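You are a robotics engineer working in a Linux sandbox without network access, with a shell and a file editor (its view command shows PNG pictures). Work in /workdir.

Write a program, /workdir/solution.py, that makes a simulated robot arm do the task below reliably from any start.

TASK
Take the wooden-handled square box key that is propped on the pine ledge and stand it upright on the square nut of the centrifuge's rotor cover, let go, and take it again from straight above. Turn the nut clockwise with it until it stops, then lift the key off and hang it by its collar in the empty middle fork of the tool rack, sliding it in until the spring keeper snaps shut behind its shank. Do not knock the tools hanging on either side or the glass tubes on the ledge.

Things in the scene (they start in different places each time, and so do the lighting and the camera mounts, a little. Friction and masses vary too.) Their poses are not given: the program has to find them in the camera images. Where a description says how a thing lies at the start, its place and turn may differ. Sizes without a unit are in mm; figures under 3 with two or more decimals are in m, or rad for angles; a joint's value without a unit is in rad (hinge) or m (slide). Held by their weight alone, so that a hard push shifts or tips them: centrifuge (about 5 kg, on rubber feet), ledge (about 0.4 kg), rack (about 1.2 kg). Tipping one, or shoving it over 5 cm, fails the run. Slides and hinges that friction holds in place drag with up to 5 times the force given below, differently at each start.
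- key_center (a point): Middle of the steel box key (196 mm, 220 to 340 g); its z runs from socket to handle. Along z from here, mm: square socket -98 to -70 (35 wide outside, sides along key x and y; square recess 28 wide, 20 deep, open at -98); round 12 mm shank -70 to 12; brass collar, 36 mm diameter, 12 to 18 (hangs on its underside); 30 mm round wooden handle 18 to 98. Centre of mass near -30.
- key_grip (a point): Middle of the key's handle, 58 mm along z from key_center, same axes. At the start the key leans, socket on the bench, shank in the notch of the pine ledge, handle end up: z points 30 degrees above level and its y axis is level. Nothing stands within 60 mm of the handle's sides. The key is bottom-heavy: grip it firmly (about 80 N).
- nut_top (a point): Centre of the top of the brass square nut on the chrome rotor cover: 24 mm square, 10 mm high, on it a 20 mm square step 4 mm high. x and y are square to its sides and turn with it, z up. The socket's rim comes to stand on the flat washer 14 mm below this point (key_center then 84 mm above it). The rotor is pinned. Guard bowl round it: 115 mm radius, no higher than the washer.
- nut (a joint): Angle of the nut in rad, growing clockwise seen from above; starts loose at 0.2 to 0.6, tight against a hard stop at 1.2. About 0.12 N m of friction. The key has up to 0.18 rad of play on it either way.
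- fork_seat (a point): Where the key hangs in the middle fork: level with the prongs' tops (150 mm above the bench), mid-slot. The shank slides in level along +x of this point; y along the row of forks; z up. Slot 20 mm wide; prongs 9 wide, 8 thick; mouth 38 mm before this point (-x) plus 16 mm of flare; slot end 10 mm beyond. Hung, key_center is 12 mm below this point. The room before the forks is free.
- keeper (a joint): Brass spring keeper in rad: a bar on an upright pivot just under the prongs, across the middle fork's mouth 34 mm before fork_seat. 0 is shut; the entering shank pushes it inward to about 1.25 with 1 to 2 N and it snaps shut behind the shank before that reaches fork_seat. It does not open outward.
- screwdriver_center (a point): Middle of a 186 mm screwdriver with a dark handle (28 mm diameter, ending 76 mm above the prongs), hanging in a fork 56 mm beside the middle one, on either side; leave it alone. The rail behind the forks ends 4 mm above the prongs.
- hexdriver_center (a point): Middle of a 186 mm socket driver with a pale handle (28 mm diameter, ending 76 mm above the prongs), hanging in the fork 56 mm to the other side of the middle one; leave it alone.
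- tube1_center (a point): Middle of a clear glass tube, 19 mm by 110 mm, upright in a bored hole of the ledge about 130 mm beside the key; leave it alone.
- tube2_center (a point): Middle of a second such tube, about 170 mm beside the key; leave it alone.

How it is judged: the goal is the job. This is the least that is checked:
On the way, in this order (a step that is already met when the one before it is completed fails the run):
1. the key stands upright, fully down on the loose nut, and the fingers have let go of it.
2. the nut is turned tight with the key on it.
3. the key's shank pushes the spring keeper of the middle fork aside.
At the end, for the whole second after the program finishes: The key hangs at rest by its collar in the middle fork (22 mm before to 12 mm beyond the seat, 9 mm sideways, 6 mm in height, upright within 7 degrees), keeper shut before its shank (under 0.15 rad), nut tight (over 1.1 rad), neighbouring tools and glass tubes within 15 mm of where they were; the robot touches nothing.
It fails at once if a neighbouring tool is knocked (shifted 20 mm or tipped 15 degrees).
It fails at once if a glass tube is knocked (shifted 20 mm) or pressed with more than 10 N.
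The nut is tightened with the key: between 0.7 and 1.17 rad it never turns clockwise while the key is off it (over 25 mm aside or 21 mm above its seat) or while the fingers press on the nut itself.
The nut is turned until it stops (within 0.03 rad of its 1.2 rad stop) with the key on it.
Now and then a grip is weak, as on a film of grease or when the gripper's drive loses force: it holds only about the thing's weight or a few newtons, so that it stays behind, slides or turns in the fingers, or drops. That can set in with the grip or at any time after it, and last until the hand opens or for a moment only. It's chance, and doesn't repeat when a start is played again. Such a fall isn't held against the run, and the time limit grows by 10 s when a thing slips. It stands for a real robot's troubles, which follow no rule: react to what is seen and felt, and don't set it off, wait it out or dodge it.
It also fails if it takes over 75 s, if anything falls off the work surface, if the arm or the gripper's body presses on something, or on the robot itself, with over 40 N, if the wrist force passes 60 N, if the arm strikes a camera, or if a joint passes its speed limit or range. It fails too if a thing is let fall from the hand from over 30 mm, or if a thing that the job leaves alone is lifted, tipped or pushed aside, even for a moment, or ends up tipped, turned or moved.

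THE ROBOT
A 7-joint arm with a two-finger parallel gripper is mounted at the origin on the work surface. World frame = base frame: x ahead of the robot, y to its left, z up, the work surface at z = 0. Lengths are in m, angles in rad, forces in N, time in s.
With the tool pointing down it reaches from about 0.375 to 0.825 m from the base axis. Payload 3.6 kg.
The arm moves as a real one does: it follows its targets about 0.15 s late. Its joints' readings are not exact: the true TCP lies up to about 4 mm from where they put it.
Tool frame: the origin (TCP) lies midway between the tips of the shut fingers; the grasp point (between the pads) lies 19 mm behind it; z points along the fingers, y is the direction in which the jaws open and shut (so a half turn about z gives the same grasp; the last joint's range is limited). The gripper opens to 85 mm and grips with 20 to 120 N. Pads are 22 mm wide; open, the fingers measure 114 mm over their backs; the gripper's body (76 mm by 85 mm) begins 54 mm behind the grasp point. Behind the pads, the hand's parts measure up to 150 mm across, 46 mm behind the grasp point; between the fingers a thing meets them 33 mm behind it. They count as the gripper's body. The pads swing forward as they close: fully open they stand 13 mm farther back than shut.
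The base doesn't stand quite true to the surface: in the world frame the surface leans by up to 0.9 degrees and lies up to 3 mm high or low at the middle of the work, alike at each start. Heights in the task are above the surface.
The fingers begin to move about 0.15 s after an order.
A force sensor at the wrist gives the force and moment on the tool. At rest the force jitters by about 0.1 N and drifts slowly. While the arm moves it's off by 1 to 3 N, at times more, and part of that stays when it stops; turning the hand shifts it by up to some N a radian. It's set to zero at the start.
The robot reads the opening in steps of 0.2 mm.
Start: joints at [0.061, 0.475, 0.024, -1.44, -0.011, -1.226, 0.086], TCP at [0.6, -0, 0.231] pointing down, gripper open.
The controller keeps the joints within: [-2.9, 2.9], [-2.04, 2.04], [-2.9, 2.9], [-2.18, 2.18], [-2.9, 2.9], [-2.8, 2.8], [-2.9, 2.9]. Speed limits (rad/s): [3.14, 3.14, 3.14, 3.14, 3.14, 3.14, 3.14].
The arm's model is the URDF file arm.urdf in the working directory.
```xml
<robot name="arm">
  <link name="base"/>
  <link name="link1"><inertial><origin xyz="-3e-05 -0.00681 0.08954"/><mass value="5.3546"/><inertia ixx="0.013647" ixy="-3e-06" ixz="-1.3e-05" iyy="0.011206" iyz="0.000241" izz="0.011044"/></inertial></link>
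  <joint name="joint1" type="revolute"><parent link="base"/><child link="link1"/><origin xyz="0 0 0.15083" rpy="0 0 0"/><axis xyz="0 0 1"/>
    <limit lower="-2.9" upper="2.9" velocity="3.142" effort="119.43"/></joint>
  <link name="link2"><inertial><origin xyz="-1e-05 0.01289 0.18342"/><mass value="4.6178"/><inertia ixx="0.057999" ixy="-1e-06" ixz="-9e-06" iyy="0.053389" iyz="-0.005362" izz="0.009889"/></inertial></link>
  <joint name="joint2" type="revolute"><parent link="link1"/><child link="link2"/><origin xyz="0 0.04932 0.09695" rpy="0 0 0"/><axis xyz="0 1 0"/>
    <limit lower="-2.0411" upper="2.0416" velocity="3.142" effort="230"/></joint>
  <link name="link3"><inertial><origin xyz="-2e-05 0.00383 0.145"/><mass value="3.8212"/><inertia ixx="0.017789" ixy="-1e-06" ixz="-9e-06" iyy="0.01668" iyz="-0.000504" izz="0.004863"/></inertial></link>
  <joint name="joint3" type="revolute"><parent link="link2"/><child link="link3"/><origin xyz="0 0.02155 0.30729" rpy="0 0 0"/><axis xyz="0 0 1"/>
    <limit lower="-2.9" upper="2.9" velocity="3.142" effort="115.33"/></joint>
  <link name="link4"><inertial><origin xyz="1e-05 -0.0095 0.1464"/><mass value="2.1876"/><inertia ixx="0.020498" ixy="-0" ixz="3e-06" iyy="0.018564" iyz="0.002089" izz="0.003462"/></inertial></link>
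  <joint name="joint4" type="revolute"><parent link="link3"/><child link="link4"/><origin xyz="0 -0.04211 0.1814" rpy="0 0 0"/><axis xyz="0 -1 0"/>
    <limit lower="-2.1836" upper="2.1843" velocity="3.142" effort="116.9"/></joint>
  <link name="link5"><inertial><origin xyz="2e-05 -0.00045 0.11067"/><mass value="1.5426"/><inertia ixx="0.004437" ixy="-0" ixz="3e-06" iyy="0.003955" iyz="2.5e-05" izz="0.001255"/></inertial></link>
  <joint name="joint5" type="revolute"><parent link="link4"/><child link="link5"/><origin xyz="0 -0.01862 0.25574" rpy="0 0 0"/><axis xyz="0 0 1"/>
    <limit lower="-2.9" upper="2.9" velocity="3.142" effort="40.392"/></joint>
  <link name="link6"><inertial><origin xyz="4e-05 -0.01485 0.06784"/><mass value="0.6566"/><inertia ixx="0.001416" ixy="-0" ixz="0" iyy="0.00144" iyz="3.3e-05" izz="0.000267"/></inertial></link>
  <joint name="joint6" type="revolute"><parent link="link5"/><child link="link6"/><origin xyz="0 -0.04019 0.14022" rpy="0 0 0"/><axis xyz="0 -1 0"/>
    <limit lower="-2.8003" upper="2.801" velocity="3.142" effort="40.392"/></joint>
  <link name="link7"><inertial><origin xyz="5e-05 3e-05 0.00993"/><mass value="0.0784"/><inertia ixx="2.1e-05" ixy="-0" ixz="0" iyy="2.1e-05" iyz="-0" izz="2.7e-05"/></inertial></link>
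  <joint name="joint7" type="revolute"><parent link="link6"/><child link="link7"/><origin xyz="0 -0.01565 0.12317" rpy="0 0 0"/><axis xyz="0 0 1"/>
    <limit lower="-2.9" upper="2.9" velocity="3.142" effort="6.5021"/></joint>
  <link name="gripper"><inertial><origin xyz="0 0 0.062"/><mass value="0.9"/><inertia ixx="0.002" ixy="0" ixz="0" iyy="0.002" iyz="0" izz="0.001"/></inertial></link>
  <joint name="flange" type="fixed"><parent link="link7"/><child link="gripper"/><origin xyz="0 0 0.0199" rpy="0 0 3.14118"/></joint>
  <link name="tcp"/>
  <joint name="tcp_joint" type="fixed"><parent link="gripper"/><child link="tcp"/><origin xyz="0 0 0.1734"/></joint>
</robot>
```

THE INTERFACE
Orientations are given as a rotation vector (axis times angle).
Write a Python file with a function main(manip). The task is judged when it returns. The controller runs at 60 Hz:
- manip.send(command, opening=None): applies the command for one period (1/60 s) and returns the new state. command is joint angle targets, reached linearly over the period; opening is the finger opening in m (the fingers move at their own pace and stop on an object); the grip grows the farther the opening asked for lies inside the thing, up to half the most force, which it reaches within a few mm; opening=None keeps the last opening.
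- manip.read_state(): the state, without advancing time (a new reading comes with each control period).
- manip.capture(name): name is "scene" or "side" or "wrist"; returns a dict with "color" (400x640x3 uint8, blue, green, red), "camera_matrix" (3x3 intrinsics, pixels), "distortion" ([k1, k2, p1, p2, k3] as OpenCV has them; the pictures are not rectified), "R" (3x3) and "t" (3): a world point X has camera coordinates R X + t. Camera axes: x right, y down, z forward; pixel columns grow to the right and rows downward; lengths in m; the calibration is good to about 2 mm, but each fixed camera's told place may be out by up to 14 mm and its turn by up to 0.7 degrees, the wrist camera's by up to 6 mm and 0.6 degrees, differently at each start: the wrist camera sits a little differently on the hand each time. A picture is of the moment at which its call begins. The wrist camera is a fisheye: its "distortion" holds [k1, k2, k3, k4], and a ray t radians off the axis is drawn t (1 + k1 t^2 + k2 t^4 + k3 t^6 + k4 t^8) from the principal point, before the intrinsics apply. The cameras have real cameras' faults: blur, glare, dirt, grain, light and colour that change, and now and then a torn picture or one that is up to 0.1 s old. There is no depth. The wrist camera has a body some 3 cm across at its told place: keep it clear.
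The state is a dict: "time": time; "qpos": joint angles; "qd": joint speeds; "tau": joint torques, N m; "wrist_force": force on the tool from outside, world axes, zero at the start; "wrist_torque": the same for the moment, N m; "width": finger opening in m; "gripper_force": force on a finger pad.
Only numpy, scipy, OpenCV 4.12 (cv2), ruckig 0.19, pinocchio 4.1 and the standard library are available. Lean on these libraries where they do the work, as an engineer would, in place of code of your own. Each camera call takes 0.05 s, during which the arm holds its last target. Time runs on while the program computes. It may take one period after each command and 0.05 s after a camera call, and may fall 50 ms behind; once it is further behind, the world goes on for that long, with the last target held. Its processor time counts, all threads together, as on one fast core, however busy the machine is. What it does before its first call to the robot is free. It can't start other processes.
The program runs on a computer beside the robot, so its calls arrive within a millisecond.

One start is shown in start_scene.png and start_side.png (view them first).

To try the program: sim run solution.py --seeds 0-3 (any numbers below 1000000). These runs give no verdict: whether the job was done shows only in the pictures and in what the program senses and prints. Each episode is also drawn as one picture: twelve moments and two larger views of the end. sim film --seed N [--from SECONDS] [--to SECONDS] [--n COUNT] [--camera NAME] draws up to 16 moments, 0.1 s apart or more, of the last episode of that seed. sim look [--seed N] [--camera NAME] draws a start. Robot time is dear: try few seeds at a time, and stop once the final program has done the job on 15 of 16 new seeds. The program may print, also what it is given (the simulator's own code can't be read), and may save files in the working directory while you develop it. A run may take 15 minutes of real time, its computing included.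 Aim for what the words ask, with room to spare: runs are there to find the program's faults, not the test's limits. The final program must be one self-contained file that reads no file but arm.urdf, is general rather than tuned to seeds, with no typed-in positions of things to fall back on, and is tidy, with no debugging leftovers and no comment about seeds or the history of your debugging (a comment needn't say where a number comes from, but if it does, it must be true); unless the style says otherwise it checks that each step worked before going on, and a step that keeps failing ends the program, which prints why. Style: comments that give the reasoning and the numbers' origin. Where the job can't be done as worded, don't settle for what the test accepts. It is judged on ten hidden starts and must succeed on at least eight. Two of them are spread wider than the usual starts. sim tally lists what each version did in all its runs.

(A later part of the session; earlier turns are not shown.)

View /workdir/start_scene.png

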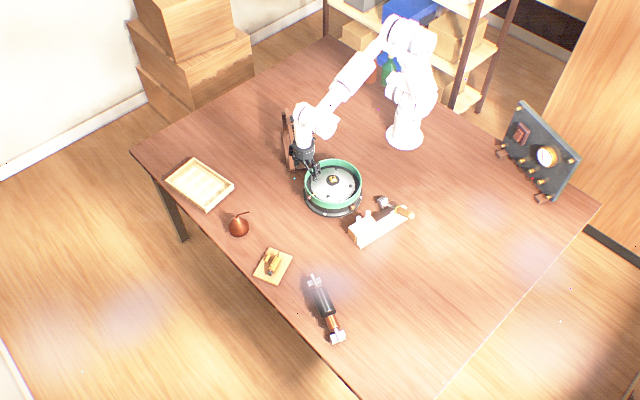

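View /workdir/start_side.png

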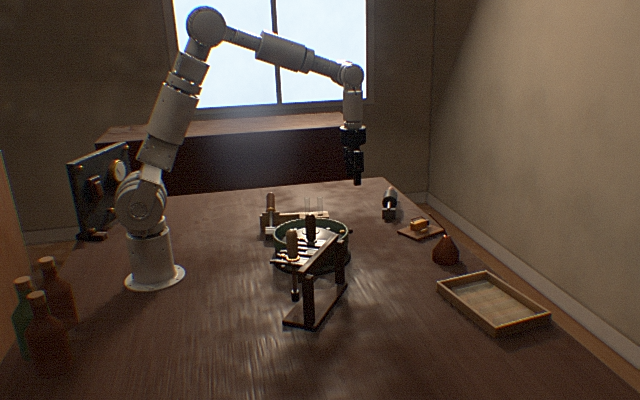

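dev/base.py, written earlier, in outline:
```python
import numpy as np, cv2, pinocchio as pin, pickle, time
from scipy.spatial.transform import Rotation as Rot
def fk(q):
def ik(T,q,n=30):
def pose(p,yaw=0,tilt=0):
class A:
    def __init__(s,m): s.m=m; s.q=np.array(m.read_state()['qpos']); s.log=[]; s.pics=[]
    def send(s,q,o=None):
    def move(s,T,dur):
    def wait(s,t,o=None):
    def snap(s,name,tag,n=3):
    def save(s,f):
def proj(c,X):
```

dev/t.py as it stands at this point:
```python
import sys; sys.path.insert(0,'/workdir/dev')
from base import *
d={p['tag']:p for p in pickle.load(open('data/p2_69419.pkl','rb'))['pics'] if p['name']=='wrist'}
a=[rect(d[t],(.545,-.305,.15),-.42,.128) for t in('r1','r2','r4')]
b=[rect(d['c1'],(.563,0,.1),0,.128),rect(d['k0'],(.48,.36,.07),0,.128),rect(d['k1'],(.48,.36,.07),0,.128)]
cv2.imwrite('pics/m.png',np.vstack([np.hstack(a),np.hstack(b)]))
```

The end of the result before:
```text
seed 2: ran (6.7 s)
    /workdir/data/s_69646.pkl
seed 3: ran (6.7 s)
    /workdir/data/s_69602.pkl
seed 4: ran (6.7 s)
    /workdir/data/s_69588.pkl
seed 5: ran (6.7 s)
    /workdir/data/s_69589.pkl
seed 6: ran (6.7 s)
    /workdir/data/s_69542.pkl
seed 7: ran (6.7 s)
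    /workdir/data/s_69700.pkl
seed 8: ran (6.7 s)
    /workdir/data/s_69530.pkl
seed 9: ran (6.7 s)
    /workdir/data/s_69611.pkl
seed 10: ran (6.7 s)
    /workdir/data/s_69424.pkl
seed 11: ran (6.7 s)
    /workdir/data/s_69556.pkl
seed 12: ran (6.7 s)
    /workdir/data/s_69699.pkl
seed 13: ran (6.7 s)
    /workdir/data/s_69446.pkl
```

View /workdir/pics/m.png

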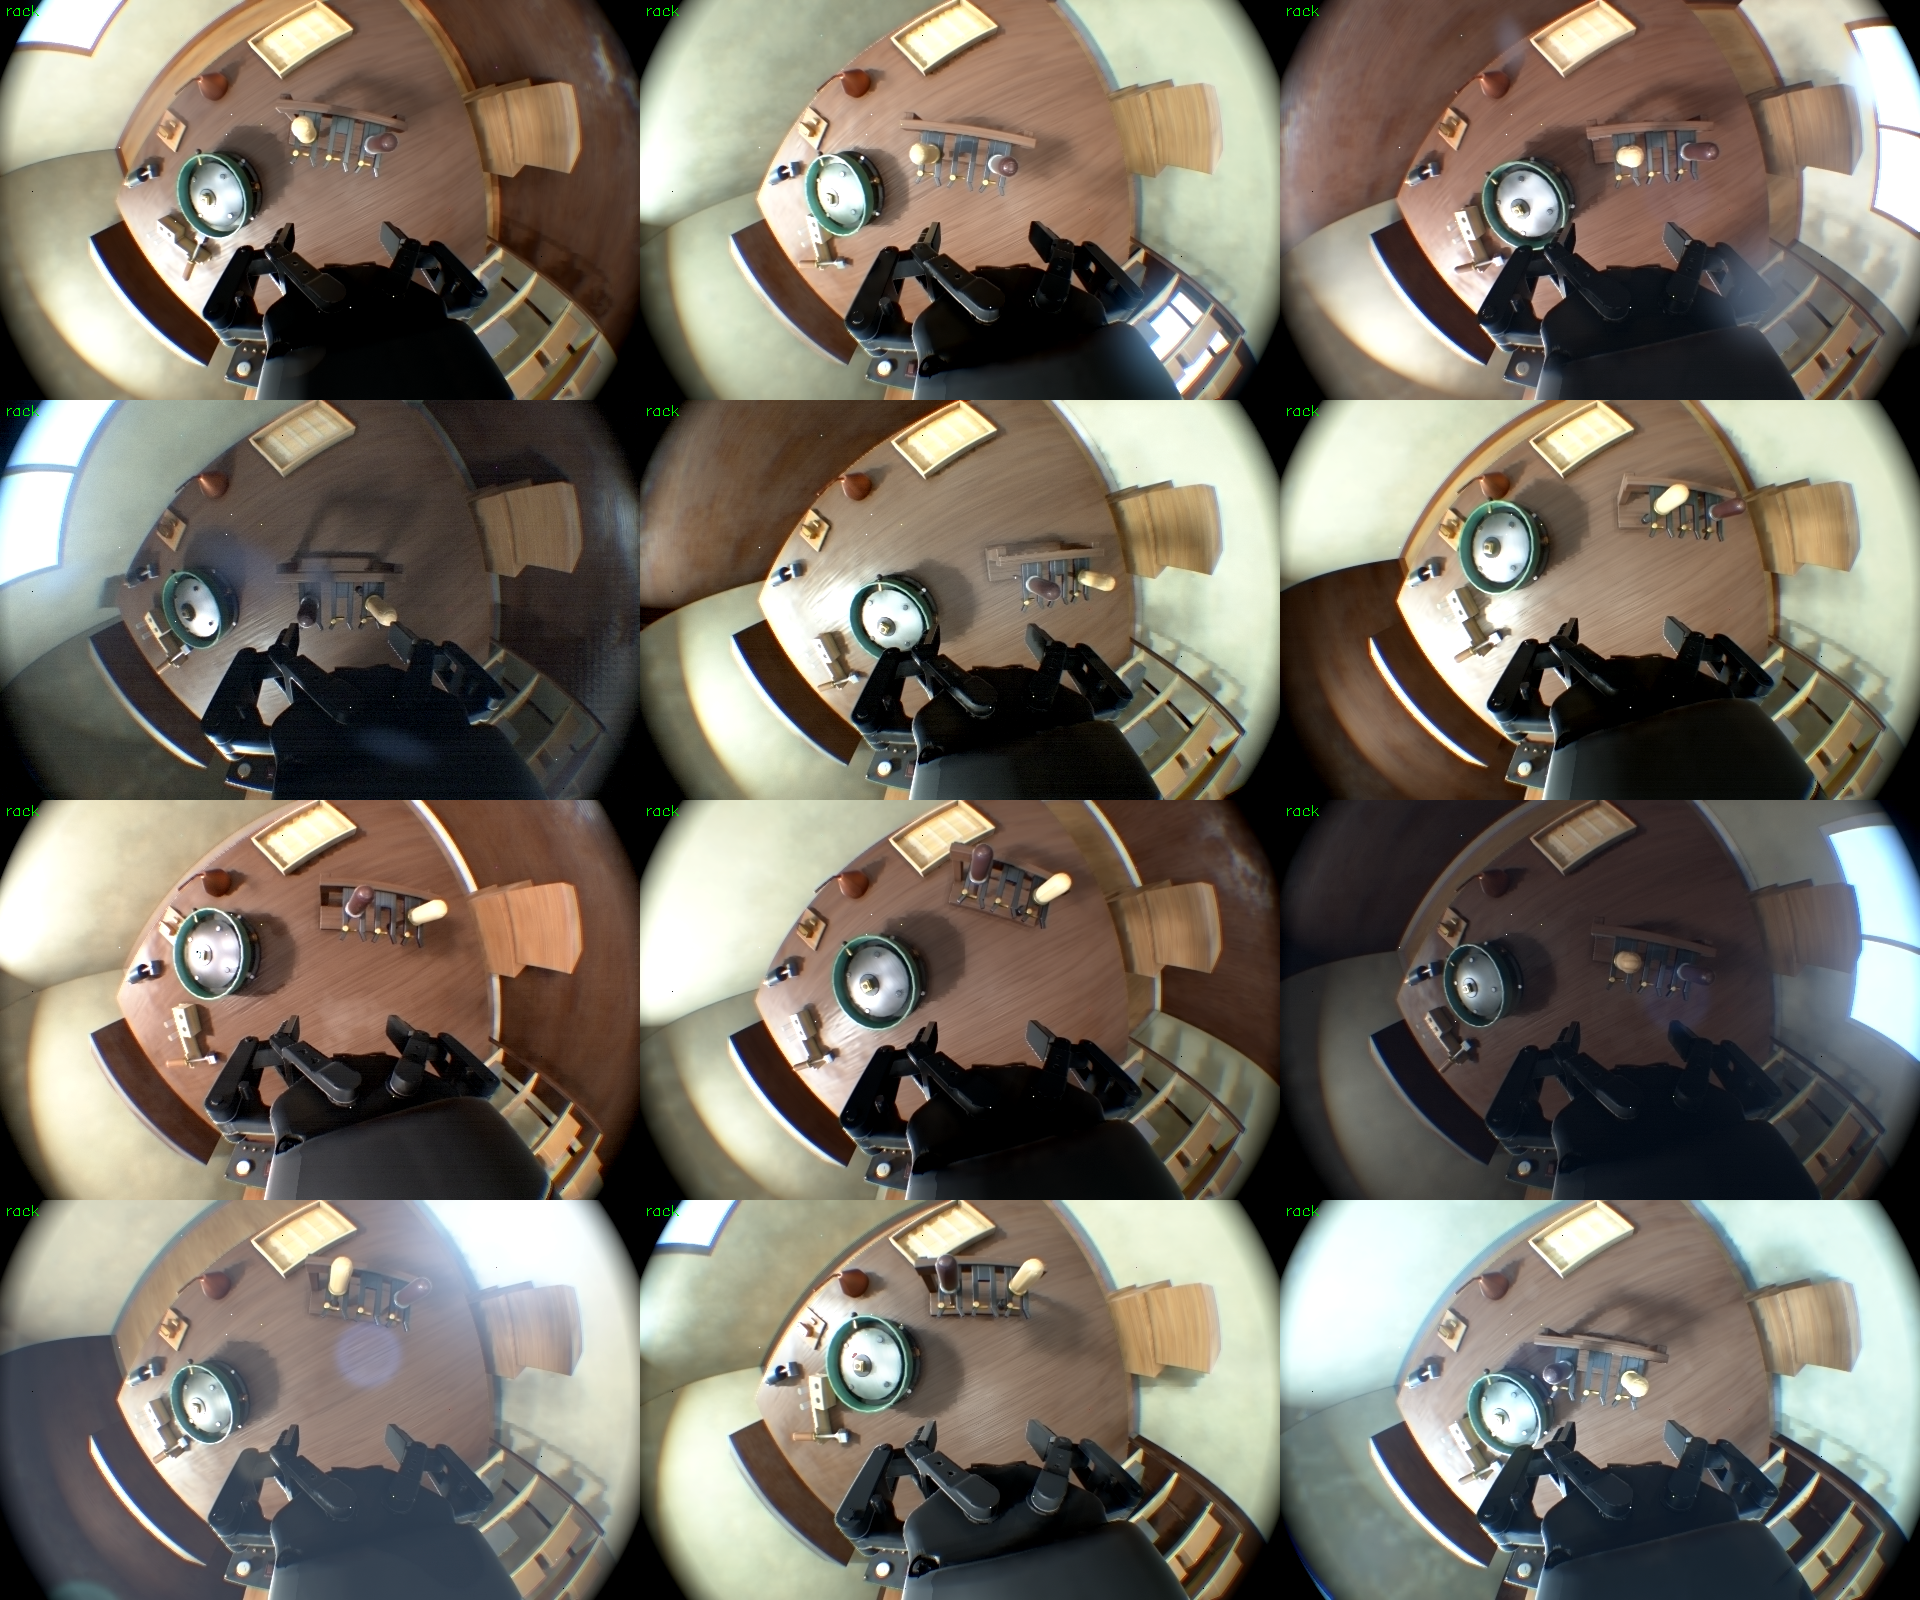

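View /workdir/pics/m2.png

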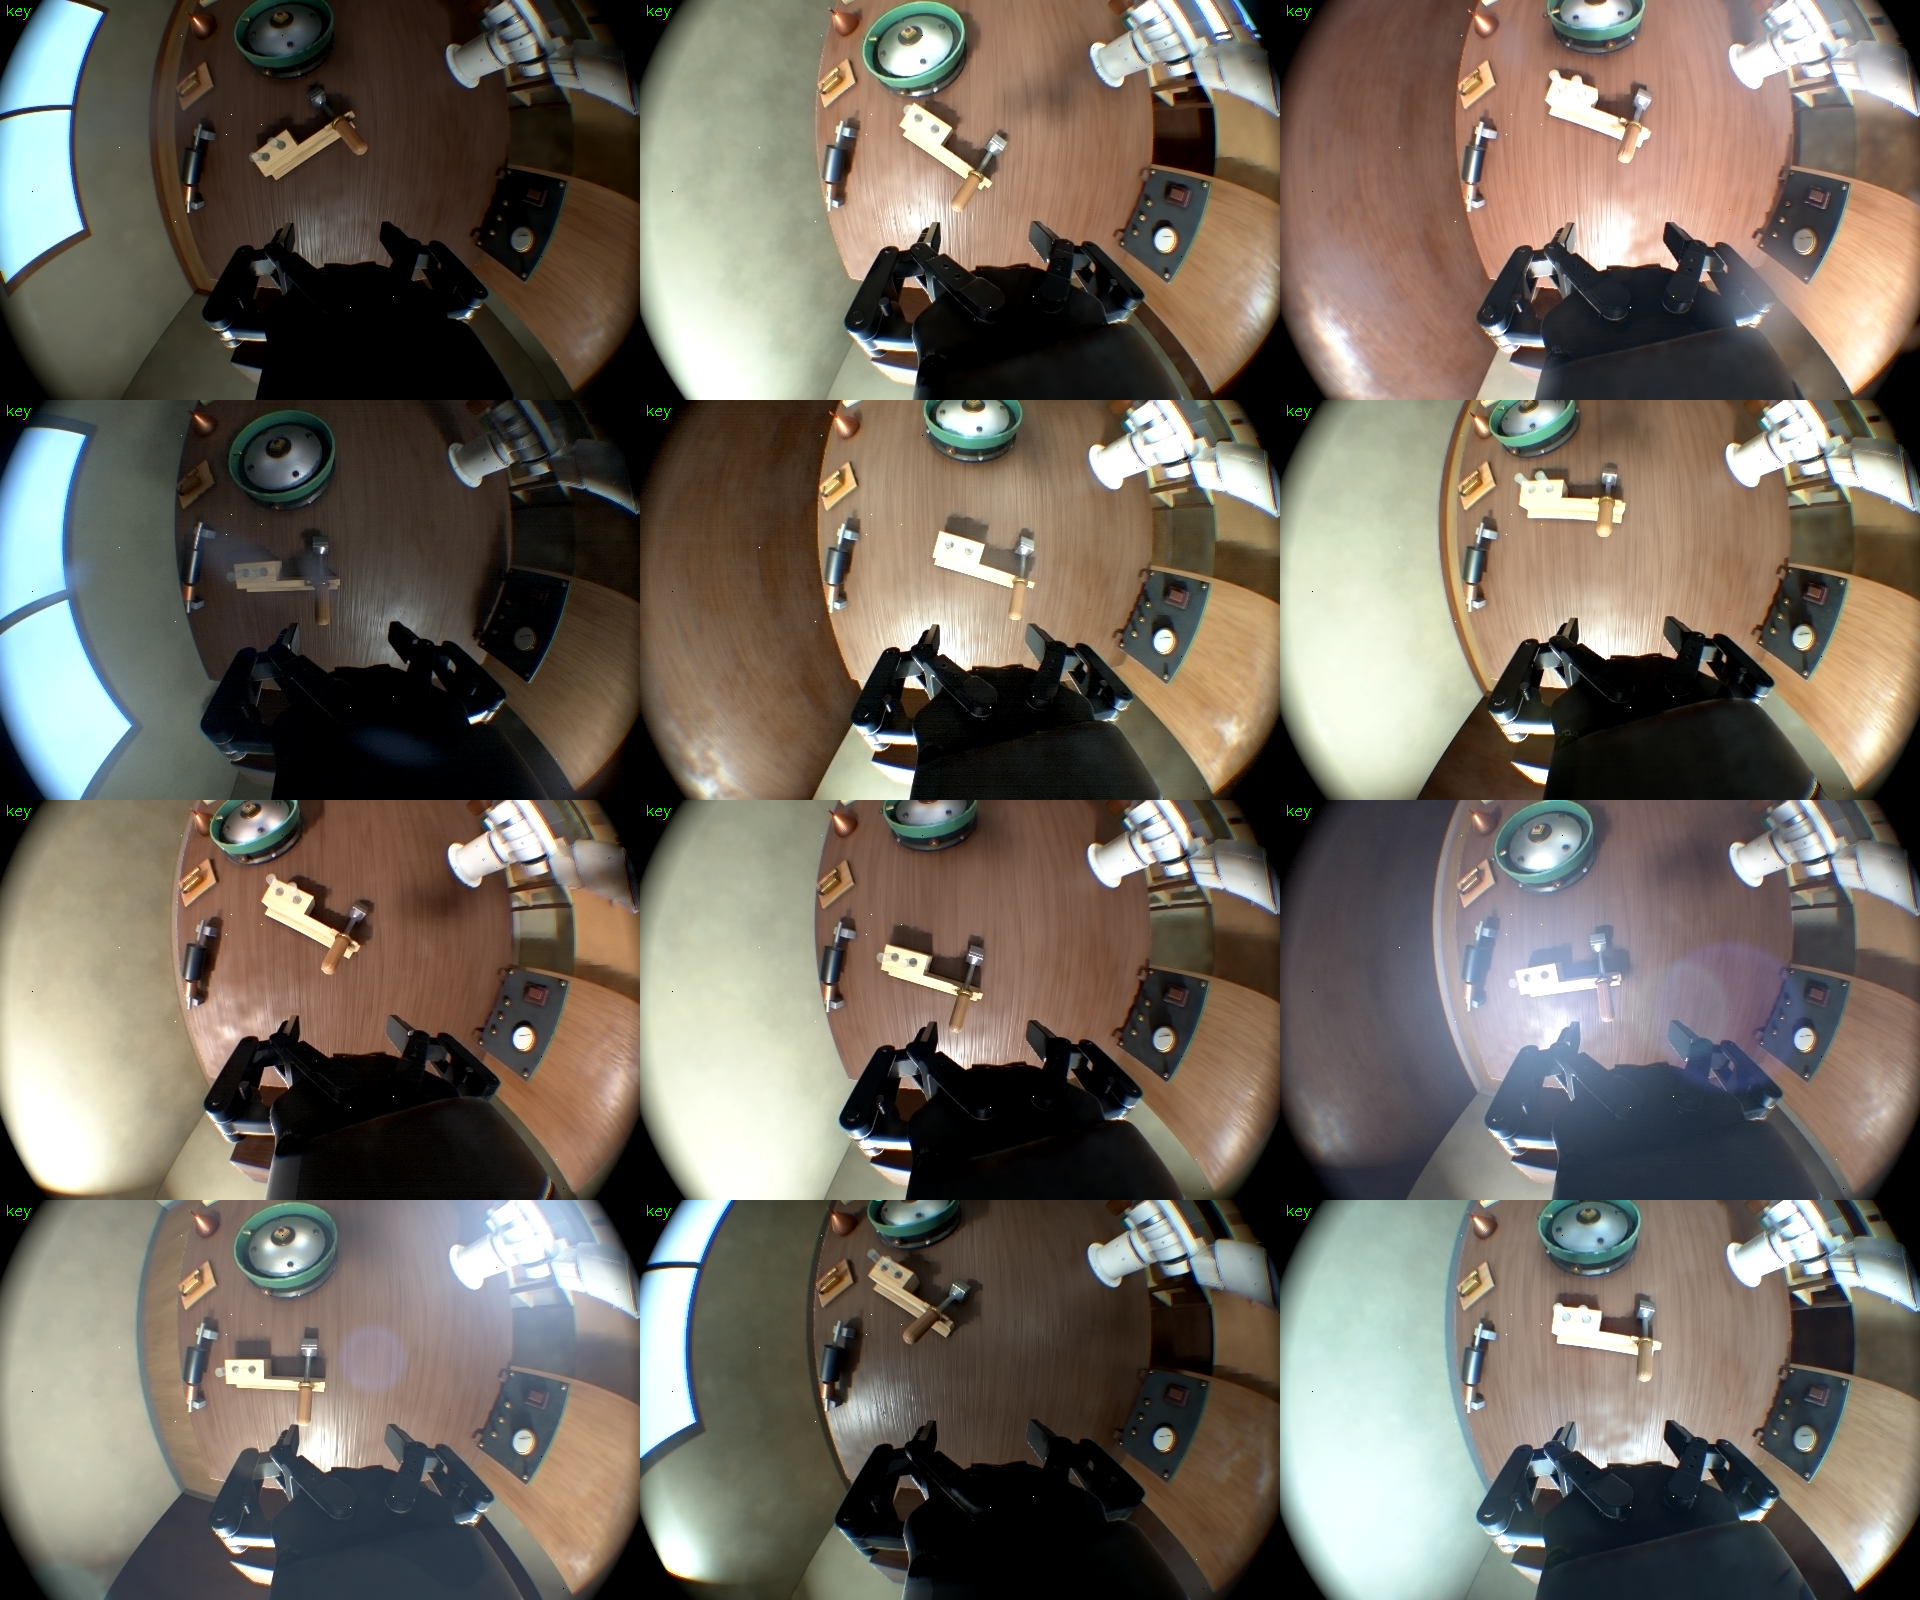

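```bash
cd /workdir; cat > dev/vis.py <<'E'
import cv2
import numpy as np
import pinocchio as pin
from scipy.spatial import ConvexHull

cv2.setNumThreads(1)
MM = 1e-3
UP = np.array([0.0, 0.0, 1.0])


# ---------------------------------------------------------------- rigid motions

def frame(R=np.eye(3), p=(0, 0, 0)):
    T = np.eye(4)
    T[:3, :3], T[:3, 3] = R, p
    return T


def shift(x=0.0, y=0.0, z=0.0):
    return frame(p=(x, y, z))


def rot(x=0.0, y=0.0, z=0.0):
    return pin.exp3(np.array([x, y, z], float))


def inv(T):
    return frame(T[:3, :3].T, -T[:3, :3].T @ T[:3, 3])


def apply(T, X):
    return np.asarray(X) @ T[:3, :3].T + T[:3, 3]


def unit(v):
    return v / (np.linalg.norm(v, axis=-1, keepdims=True) + 1e-12)


def heading(v):
    return np.arctan2(v[1], v[0])


def wrap(angle, period=2 * np.pi):
    return (angle + period / 2) % period - period / 2


def nudge(T, step):
    """T moved by step[:3] and turned about its own origin by step[3:], in its parent's axes."""
    return frame(pin.exp3(step[3:]) @ T[:3, :3], T[:3, 3] + step[:3])


def difference(T, T0):
    """The step that nudges T0 onto T."""
    return np.r_[T[:3, 3] - T0[:3, 3], pin.log3(T[:3, :3] @ T0[:3, :3].T)]


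# ---------------------------------------------------------------- shapes of the things

# Colour steps from outside an outline to inside it, as weights on log blue, green, red.
# They sum to zero, so the brightness of the light drops out.
TINTS = {"none": (0, 0, 0), "warm": (-1, 0, 1), "cold": (1, 0, -1), "green": (0, 1, -1)}


class Solid:
    """A convex part (corners in mm). Its outline is looked for if it has a tint, and it hides
    what lies behind it unless it is flat."""

    def __init__(self, corners, tint=None):
        self.corners, self.tint, self.planes = np.array(corners, float) * MM, tint, None
        if np.ptp(self.corners[:, 2]) > 0:
            self.planes = np.unique(ConvexHull(self.corners).equations.round(7), axis=0)

    def outline(self, eye, spacing):
        """Points along the silhouette seen from eye, about spacing rad apart, with tangents."""
        rays = self.corners - eye
        ahead = unit(rays.mean(0))
        right = unit(np.cross(ahead, [0.8, 0.6, 0.01]))
        flat = np.c_[rays @ right, rays @ np.cross(ahead, right)] / (rays @ ahead)[:, None]
        loop = cv2.convexHull(flat.astype(np.float32), returnPoints=False).ravel()
        loop = np.r_[loop, loop[0]]
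        arc = np.r_[0, np.cumsum(np.linalg.norm(np.diff(unit(rays[loop]), axis=0), axis=1))]
        at = np.linspace(0, arc[-1], max(8, int(arc[-1] / spacing)), endpoint=False) + 1e-4
        i = np.searchsorted(arc, at) - 1
        start, side = self.corners[loop[i]], np.diff(self.corners[loop], axis=0)[i]
        return start + side * ((at - arc[i]) / np.diff(arc)[i])[:, None], unit(side)

    def hides(self, eye, X, margin=0.0):
        """Whether the sight lines from eye to X pass through the solid grown by margin."""
        if self.planes is None:
            return np.zeros(len(X), bool)
        normals, offsets = self.planes[:, :3], self.planes[:, 3] - margin
        rate = normals @ (X - eye).T + 1e-12
        t = -(normals @ eye + offsets)[:, None] / rate
        return np.where(rate < 0, t, 0).max(0) < np.where(rate > 0, t, 1).min(0).clip(max=1)


def box(xs, ys, zs, tint=None):
    return Solid([(x, y, z) for x in xs for y in ys for z in zs], tint)


def lathe(profile, tint=None, y=0, sides=24):
    """A round part about z, from (radius, z) pairs."""
    turn = np.linspace(0, 2 * np.pi, sides, endpoint=False)
    return Solid([(r * np.cos(a), y + r * np.sin(a), z) for r, z in profile for a in turn], tint)


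def fork(y):
    parts = [box((10, 38), (y - 10, y + 10), (-8, 0), "cold"),
             lathe([(4.5, 0), (4.5, 2)], "warm", y + 15, 12)]
    parts[1] = Solid(parts[1].corners / MM - (34, 0, 0), "warm")
    for s in (-1, 1):
        parts.append(box((-38, 38), (y + 10 * s, y + 19 * s), (-8, 0), "cold"))
        flare = [(-38, 10), (-38, 16), (-54, 18), (-51, 23)]
        parts.append(Solid([(x, y + s * w, z) for x, w in flare for z in (-8, 0)], "cold"))
    return parts


def make_key():
    return [box((-17.5, 17.5), (-17.5, 17.5), (-98, -73), "cold"),
       lathe([(16, -73), (15, -68), (6, -60)]),
       lathe([(6, -62), (6, 12)], "cold"),
       lathe([(18, 12), (18, 18)], "none"),
       lathe([(15, 18), (15, 87), (13.5, 93), (10, 97), (6, 98)], "warm")]
KEY=make_key()
RACK = fork(-56) + fork(0) + fork(56) + [box((38, 56), (-114, 114), (-20, 4))] + [
    lathe([(17, 0), (15, 76)], y=y, sides=12) for y in (-56, 56)]
NUT_HEIGHT = 0.100
def make_bowl(r=115,z=-14,rw=26):
    return [lathe([(r, z)], "green", sides=48), lathe([(rw, -14)], "none")]
BOWL = make_bowl()
NUT = [box((-12, 12), (-12, 12), (-14, -4), "warm"), box((-10, 10), (-10, 10), (-4, 0))]


def hand(width):
    """Blocks round the palm and the fingers, in the tool frame, to mask them in pictures."""
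    w = width / MM / 2
    back = 13 * (w / 42.5) ** 2
    parts = [box((-40, 40), (-45, 45), (-135, -68))]
    for s in (-1, 1):
        parts.append(box((-12, 12), (s * w, s * (w + 15)), (-40 - back, -back)))
        links = [(w, -38 - back), (w + 24, -38 - back), (0, -75), (w / 2 + 55, -85)]
        parts.append(Solid([(x, s * y, z) for y, z in links for x in (-19, 19)]))
    return parts


def outlines(shape, eye, spacing):
    """The visible outline points of a shape: places, tangents and tints."""
    parts = [(*s.outline(eye, spacing), s.tint) for s in shape if s.tint]
    X, tangents = (np.vstack([p[k] for p in parts]) for k in (0, 1))
    tints = np.concatenate([[p[2]] * len(p[0]) for p in parts])
    seen = ~np.any([s.hides(eye, X, -0.4 * MM) for s in shape], axis=0)
    return X[seen], tangents[seen], tints[seen]


# ---------------------------------------------------------------- pictures

class View:
    """A wrist picture. The median of a few shots drops torn ones and grain."""

    def __init__(self, shots, nominal_mount, width):
        last = shots[-1]
        a, b, c = (s["color"] for s in shots[-3:])
        image = cv2.max(cv2.min(a, b), cv2.min(cv2.max(a, b), c))
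        self.image = image.astype(np.float32)
        self.K, self.D = np.array(last["camera_matrix"]), np.array(last["distortion"], float)
        self.told = inv(frame(last["R"], last["t"]))
        self.tool = self.told @ inv(nominal_mount)
        self.hand = hand(width)
        self.slack = np.eye(4)

    def pixels(self, P):
        """Fisheye projection of points in camera axes."""
        r = np.hypot(P[..., 0], P[..., 1]) + 1e-12
        t = np.arctan2(r, P[..., 2])
        scale = t * np.polyval(np.r_[self.D[::-1], 1], t * t) / r
        return P[..., :2] * scale[..., None] * self.K.diagonal()[:2] + self.K[:2, 2]

    def sample(self, uv):
        return cv2.remap(self.image, uv.astype(np.float32), None, cv2.INTER_LINEAR)

    def shows(self, camera, X):
        """Whether world points are inside the picture and clear of the hand."""
        uv = self.pixels(apply(inv(camera), X))
        inside = (uv[:, 1] > 6) & (uv[:, 1] < 393) & (np.linalg.norm(uv - self.K[:2, 2], axis=1) < 290)
        to_tool = inv(self.tool)
        eye, X = apply(to_tool, camera[:3, 3]), apply(to_tool, X)
        return inside & ~np.any([s.hides(eye, X, 1.5 * MM) for s in self.hand], axis=0)


class Body:
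    """A thing's pose, in the world or (held) in the tool frame, and how far it may be from the
    pose first assumed: spread is (x, y, z, turn about x, y, z) in that frame's axes."""

    def __init__(self, shape, pose, spread, held=False):
        self.shape, self.pose, self.held = shape, pose, held
        self.prior, self.spread = pose, np.array(spread, float)


class Sighting:
    """The edges found for one body in one view. Each is kept as the plane through the camera
    and the edge, on which its model point should lie."""

    def __init__(self, view, body):
        self.view, self.body, self.swell = view, body, 0.0
        self.points = self.planes = np.zeros((0, 3))
        self.support = 0.0


class Scene:
    """Least-squares estimate of the bodies' poses together with the wrist camera's mount."""

    EDGE_SPREAD = 0.7                                  # px
    SWELL_SPREAD = 0.3                                 # px by which blur fattens an outline
    MOUNT_SPREAD = np.repeat([3 * MM, 0.005], 3)       # half the task's 6 mm and 0.6 degrees
    SLACK_SPREAD = np.repeat([0.4 * MM, 0.001], 3)     # the arm's own error from view to view

    def __init__(self):
        self.mount = np.eye(4)
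        self.sightings = []

    def camera(self, view):
        return view.told @ self.mount @ view.slack

    def parent(self, view, body):
        """The frame that the body's pose is given in, seen from the camera."""
        if body.held:
            return inv(view.told @ self.mount) @ view.tool
        return inv(self.camera(view))

    def measure(self, sighting, reach, window, blockers=()):
        """Finds the edge next to each outline point. The whole outline is first shifted by up
        to reach px to where it matches best; each edge is then taken within window px."""
        view, body = sighting.view, sighting.body
        to_camera = self.parent(view, body) @ body.pose
        camera, focal = self.camera(view), view.K[0, 0]
        X, tangents, tints = outlines(body.shape, inv(to_camera)[:3, 3], 3 / focal)
        P = apply(to_camera, X)
        seen = view.shows(camera, apply(camera, P))
        for other in blockers:
            to_other = inv(self.parent(view, other) @ other.pose)
            for solid in other.shape:
                seen &= ~solid.hides(to_other[:3, 3], apply(to_other, P), 3 * MM)
        sighting.points, sighting.planes, sighting.support = X[:0], X[:0], 0.0
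        if seen.sum() < 12:
            return
        X, P, tints, tangents = X[seen], P[seen], tints[seen], tangents[seen] @ to_camera[:3, :3].T
        rays = unit(P)
        outward = unit(np.cross(tangents, rays))
        uv = view.pixels(rays)
        along = unit(view.pixels(P + 1e-4 * tangents) - uv)
        across = np.c_[along[:, 1], -along[:, 0]]
        px_per_rad = np.sum((view.pixels(rays + 1e-3 * outward) - uv) * across, axis=1) / 1e-3

        offsets = np.arange(-reach - window - 1, reach + window + 1.01, 0.5)
        line = uv[:, None] + offsets[:, None] * across[:, None]
        profile = sum(view.sample(line + k * along[:, None]) for k in (-1.2, 0, 1.2)) / 3
        step = (profile[:, :-2] - profile[:, 2:]) / (profile.mean((1, 2))[:, None, None] + 8)
        logs = np.log(profile + 8)
        hue = np.einsum("nkc,nc->nk", logs[:, :-2] - logs[:, 2:], [TINTS[t] for t in tints])
        offsets = offsets[1:-1]
        strength = np.linalg.norm(step, axis=2)
        merit = np.tanh(strength / 0.25) + 0.7 * np.tanh(hue / 0.08)

        rows, centre = np.arange(len(X)), np.zeros(len(X))
        if reach:
            grid = np.mgrid[-reach:reach + 0.1, -reach:reach + 0.1].reshape(2, -1).T
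            moves = grid[np.linalg.norm(grid, axis=1) <= reach] @ across.T
            index = np.rint((moves - offsets[0]) / 0.5).astype(int)
            centre = moves[merit[rows, index].mean(1).argmax()]
        before, here, after = strength[:, :-2], strength[:, 1:-1], strength[:, 2:]
        away = (offsets[1:-1] - centre[:, None]) / window
        value = merit[:, 1:-1] * np.exp(-away ** 2)
        value *= (here > before) & (here >= after) & (here > 0.04) & (abs(away) <= 1)
        k = value.argmax(1)
        found = value[rows, k] > 0
        before, here, after = before[rows, k], here[rows, k], after[rows, k]
        offset = offsets[k + 1] + 0.25 * (after - before) / np.maximum(2 * here - before - after, 1e-6)
        planes = unit(outward - rays * (offset / px_per_rad)[:, None])
        sighting.points, sighting.planes = X[found], planes[found]
        sighting.support = np.mean(found * np.exp(-0.5 * offset ** 2) * merit[rows, k + 1].clip(0, 1))
        sighting.debug = (uv, uv + offset[:, None] * across, found)

    def solve(self, sightings, scale, calibrate=True):
        """Two Gauss-Newton steps; edges over scale px off count little (Cauchy weights)."""
        bodies = list(dict.fromkeys(s.body for s in sightings))
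        views = list(dict.fromkeys(s.view for s in sightings))
        slot = {thing: 6 + 6 * i + np.arange(6) for i, thing in enumerate(bodies + views)}
        first_swell = 6 + 6 * len(slot)
        spread = np.concatenate([self.MOUNT_SPREAD] + [b.spread for b in bodies]
                                + [self.SLACK_SPREAD] * len(views) + [[self.SWELL_SPREAD]] * len(sightings))
        for _ in range(2):
            state = np.concatenate([difference(self.mount, np.eye(4))]
                                   + [difference(b.pose, b.prior) for b in bodies]
                                   + [difference(v.slack, np.eye(4)) for v in views]
                                   + [[s.swell] for s in sightings])
            H, g = np.diag(spread ** -2.0), state / spread ** 2
            for i, s in enumerate(sightings):
                parent = self.parent(s.view, s.body)
                lever = s.points @ s.body.pose[:3, :3].T
                P = apply(parent, lever + s.body.pose[:3, 3])
                a = s.planes * s.view.K[0, 0] / np.linalg.norm(P, axis=1, keepdims=True)
                error = np.sum(a * P, axis=1) + s.swell
                b = a @ parent[:3, :3]
                by_camera = -np.c_[a, np.cross(P, a)]
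                J = np.c_[by_camera * calibrate, b, np.cross(lever, b),
                          by_camera * (calibrate and not s.body.held), np.ones(len(a))]
                weighted = J.T / (1 + (error / scale) ** 2) / self.EDGE_SPREAD ** 2
                index = np.r_[0:6, slot[s.body], slot[s.view], first_swell + i]
                H[np.ix_(index, index)] += weighted @ J
                g[index] += weighted @ error
            step = -np.linalg.solve(H, g)
            for body in bodies:
                body.pose = nudge(body.pose, step[slot[body]])
            for i, s in enumerate(sightings):
                s.swell += step[first_swell + i]
            if calibrate:
                self.mount = nudge(self.mount, step[:6])
                for view in views:
                    view.slack = nudge(view.slack, step[slot[view]])

    def fit(self, view, body, reach=5, blockers=(), calibrate=False):
        """Pulls the body onto the view and returns the sighting. With calibrate, the sighting
        is kept and all the kept ones are solved together, the camera's mount included."""
        sighting = Sighting(view, body)
        if calibrate:
            self.sightings.append(sighting)
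        for shift_reach, window in ((reach, 3), (0, 2.5), (0, 1.5)):
            self.measure(sighting, shift_reach, window, blockers)
            scale = max(shift_reach, window / 2.5)
            self.solve(self.sightings if calibrate else [sighting], scale, calibrate)
        self.measure(sighting, 0, 1.5, blockers)
        return sighting

    def search(self, view, shape, poses, centre, half, count, cell=2.5 * MM):
        """Slides each pose (given at x = y = 0) over a square of the bench and returns the best
        places. The picture is redrawn on level planes, one for each height of the outline, so
        that trying every place is a sum of shifted maps."""
        camera = self.camera(view)
        eye = np.array([0, 0, camera[2, 3]])
        models = []
        for pose in poses:
            X, tangents, tints = outlines(shape, apply(inv(pose), eye), 0.025)
            X, tangents = apply(pose, X), tangents @ pose[:3, :3].T
            outward = np.cross(tangents, X - eye)
            models.append((X, np.arctan2(outward[:, 1], outward[:, 0]), tints))
        n = int(half / cell)
        pad = int(max(abs(m[0][:, :2]).max() for m in models) / cell) + 2
        axis = np.arange(-n - pad, n + pad + 1) * cell
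        floor = np.stack(np.meshgrid(centre[0] + axis, centre[1] + axis, indexing="ij"), -1)
        rise, bins = 0.012, 24
        base = np.median(models[0][0][:, 2])

        @functools.cache
        def gradients(level):
            X = np.dstack([floor, np.full(floor.shape[:2], base + level * rise)])
            logs = np.log(view.sample(view.pixels(apply(inv(camera), X))) + 8)
            coarse = X[::4, ::4]
            shown = view.shows(camera, coarse.reshape(-1, 3)).reshape(coarse.shape[:2])
            shown = cv2.resize(shown.astype(np.float32), logs.shape[:2])[..., None]
            return [cv2.Sobel(logs, -1, *d, scale=0.125) * shown for d in ((0, 1), (1, 0))]

        @functools.cache
        def lines(level):
            gx, gy = gradients(level)
            xx, yy, xy = (cv2.transform(p, np.ones((1, 3))) for p in (gx * gx, gy * gy, gx * gy))
            return [cv2.GaussianBlur(m / (xx + yy + 0.005), (0, 0), 0.8) for m in (xx - yy, 2 * xy)]

        @functools.cache
        def hues(level, tint):
            gx, gy = (cv2.transform(g, np.float32([TINTS[tint]])) for g in gradients(level))
            size = np.sqrt(gx * gx + gy * gy + 0.02 ** 2)
            return [cv2.GaussianBlur(g / size, (0, 0), 0.8) for g in (gx, gy)]

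        @functools.cache
        def match(level, direction, tint):
            a = direction * 2 * np.pi / bins
            (c, s), (gx, gy) = lines(level), hues(level, tint)
            return (cv2.addWeighted(c, np.cos(2 * a), s, np.sin(2 * a), 0)
                    - cv2.addWeighted(gx, np.cos(a), gy, np.sin(a), 0))

        scores = np.zeros((len(poses), 2 * n + 1, 2 * n + 1), np.float32)
        for score, (X, angles, tints) in zip(scores, models):
            corners = np.rint(X[:, :2] / cell).astype(int) + pad
            levels = np.rint((X[:, 2] - base) / rise).astype(int)
            directions = np.rint(angles * bins / (2 * np.pi)).astype(int) % bins
            for (i, j), *key in zip(corners, levels, directions, tints):
                score += match(*key)[i:i + 2 * n + 1, j:j + 2 * n + 1]
            score /= len(X)
        best, which, found = scores.max(0), scores.argmax(0), []
        for _ in range(count):
            i, j = np.unravel_index(best.argmax(), best.shape)
            found.append((shift(*floor[i + pad, j + pad]) @ poses[which[i, j]], float(best[i, j])))
            cv2.circle(best, (int(j), int(i)), int(0.015 / cell), -9, -1)
        return found
E
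sed -i 's/^import cv2$/import functools\n\nimport cv2/' dev/vis.py
cat > dev/vt.py <<'E'
import sys,glob,time; sys.path.insert(0,'/workdir/dev')
from base import fk,pickle
from vis import *
np.set_printoptions(precision=4,suppress=True,linewidth=160)
d=pickle.load(open('/workdir/data/p0_1799221545243.pkl','rb')); NOM=inv(fk(d['s']['qpos']))@inv(frame(d['wrist']['R'],d['wrist']['t']))
def views(f): return {p['tag']:View(p['caps'],NOM,p['st']['width']) for p in pickle.load(open(f,'rb'))['pics'] if p['name']=='wrist'}
def draw(ss,size=480,txt='',half=None):
    if not isinstance(ss,list): ss=[ss]
    ss=[s for s in ss if hasattr(s,'debug')]
    if not ss: return np.zeros((size,size,3),np.uint8)
    uv=np.vstack([s.debug[0] for s in ss]); c=(uv.min(0)+uv.max(0))/2; h=half or np.ptp(uv,axis=0).max()/2+12; k=size/2/h
    M=np.array([[k,0,size/2-k*c[0]],[0,k,size/2-k*c[1]]]); im=cv2.warpAffine(ss[0].view.image,M,(size,size),flags=cv2.INTER_CUBIC)
    im=(np.clip(im/np.percentile(im,99),0,1)**.8*255).astype(np.uint8)
    for s in ss:
        for a,b,f in zip(*s.debug):
            cv2.circle(im,tuple(np.rint((M@np.r_[a,1])*8).astype(int)),9,(0,255,0) if f else (0,0,255),-1,cv2.LINE_AA,3)
    cv2.putText(im,txt+' '+' '.join('%.2f'%s.support for s in ss),(4,16),0,.5,(0,255,255),1); return im
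def sheet(ims,cols=4,out='/workdir/pics/m.png'):
    ims=list(ims)
    while len(ims)%cols: ims.append(ims[0]*0)
    cv2.imwrite(out,np.vstack([np.hstack(ims[i:i+cols]) for i in range(0,len(ims),cols)]))
STAND=[.05,.05,.005,.012,.012,1]
E
cat > dev/t.py <<'E'
from vt import *
V=views('data/p2_69419.pkl')
import itertools
def run(r,z,rw,h=.1):
    sc=Scene(); b=Body(make_bowl(r,z,rw)+NUT,frame(rot(z=.1),(.563,0,h)),[.05,.05,.05,.012,.012,1])
    ss=[sc.fit(V[t],b,8,calibrate=True) for t in ('c2','c4','c1','c0','r0','k0','r4','c3')]
    for _ in range(3):
        for s in ss: sc.measure(s,0,2)
        sc.solve(ss,.6)
    return sc,b,ss
for r,z,rw in [(115,-14,26),(115,-18,26),(117,-14,26),(117,-18,26),(113,-14,26),(115,-22,26)]:
    t=time.time(); sc,b,ss=run(r,z,rw); print(r,z,rw,b.pose[:3,3],difference(sc.mount,np.eye(4))*1e3,np.round([s.support for s in ss],2),np.round([s.swell for s in ss],1),time.time()-t)
sc,b,ss=run(115,-14,26)
sheet([draw(s) for s in ss])
E
PYTHONPATH=dev OMP_NUM_THREADS=1 python3 dev/t.py
```

View /workdir/pics/m.png

```text
Traceback (most recent call last):
  File "/workdir/dev/t.py", line 1, in <module>
    from vt import *
  File "/workdir/dev/vt.py", line 2, in <module>
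    from base import fk,pickle
  File "/workdir/dev/base.py", line 1, in <module>
    import numpy as np, cv2, pinocchio as pin, pickle, time
ModuleNotFoundError: No module named 'cv2'
```

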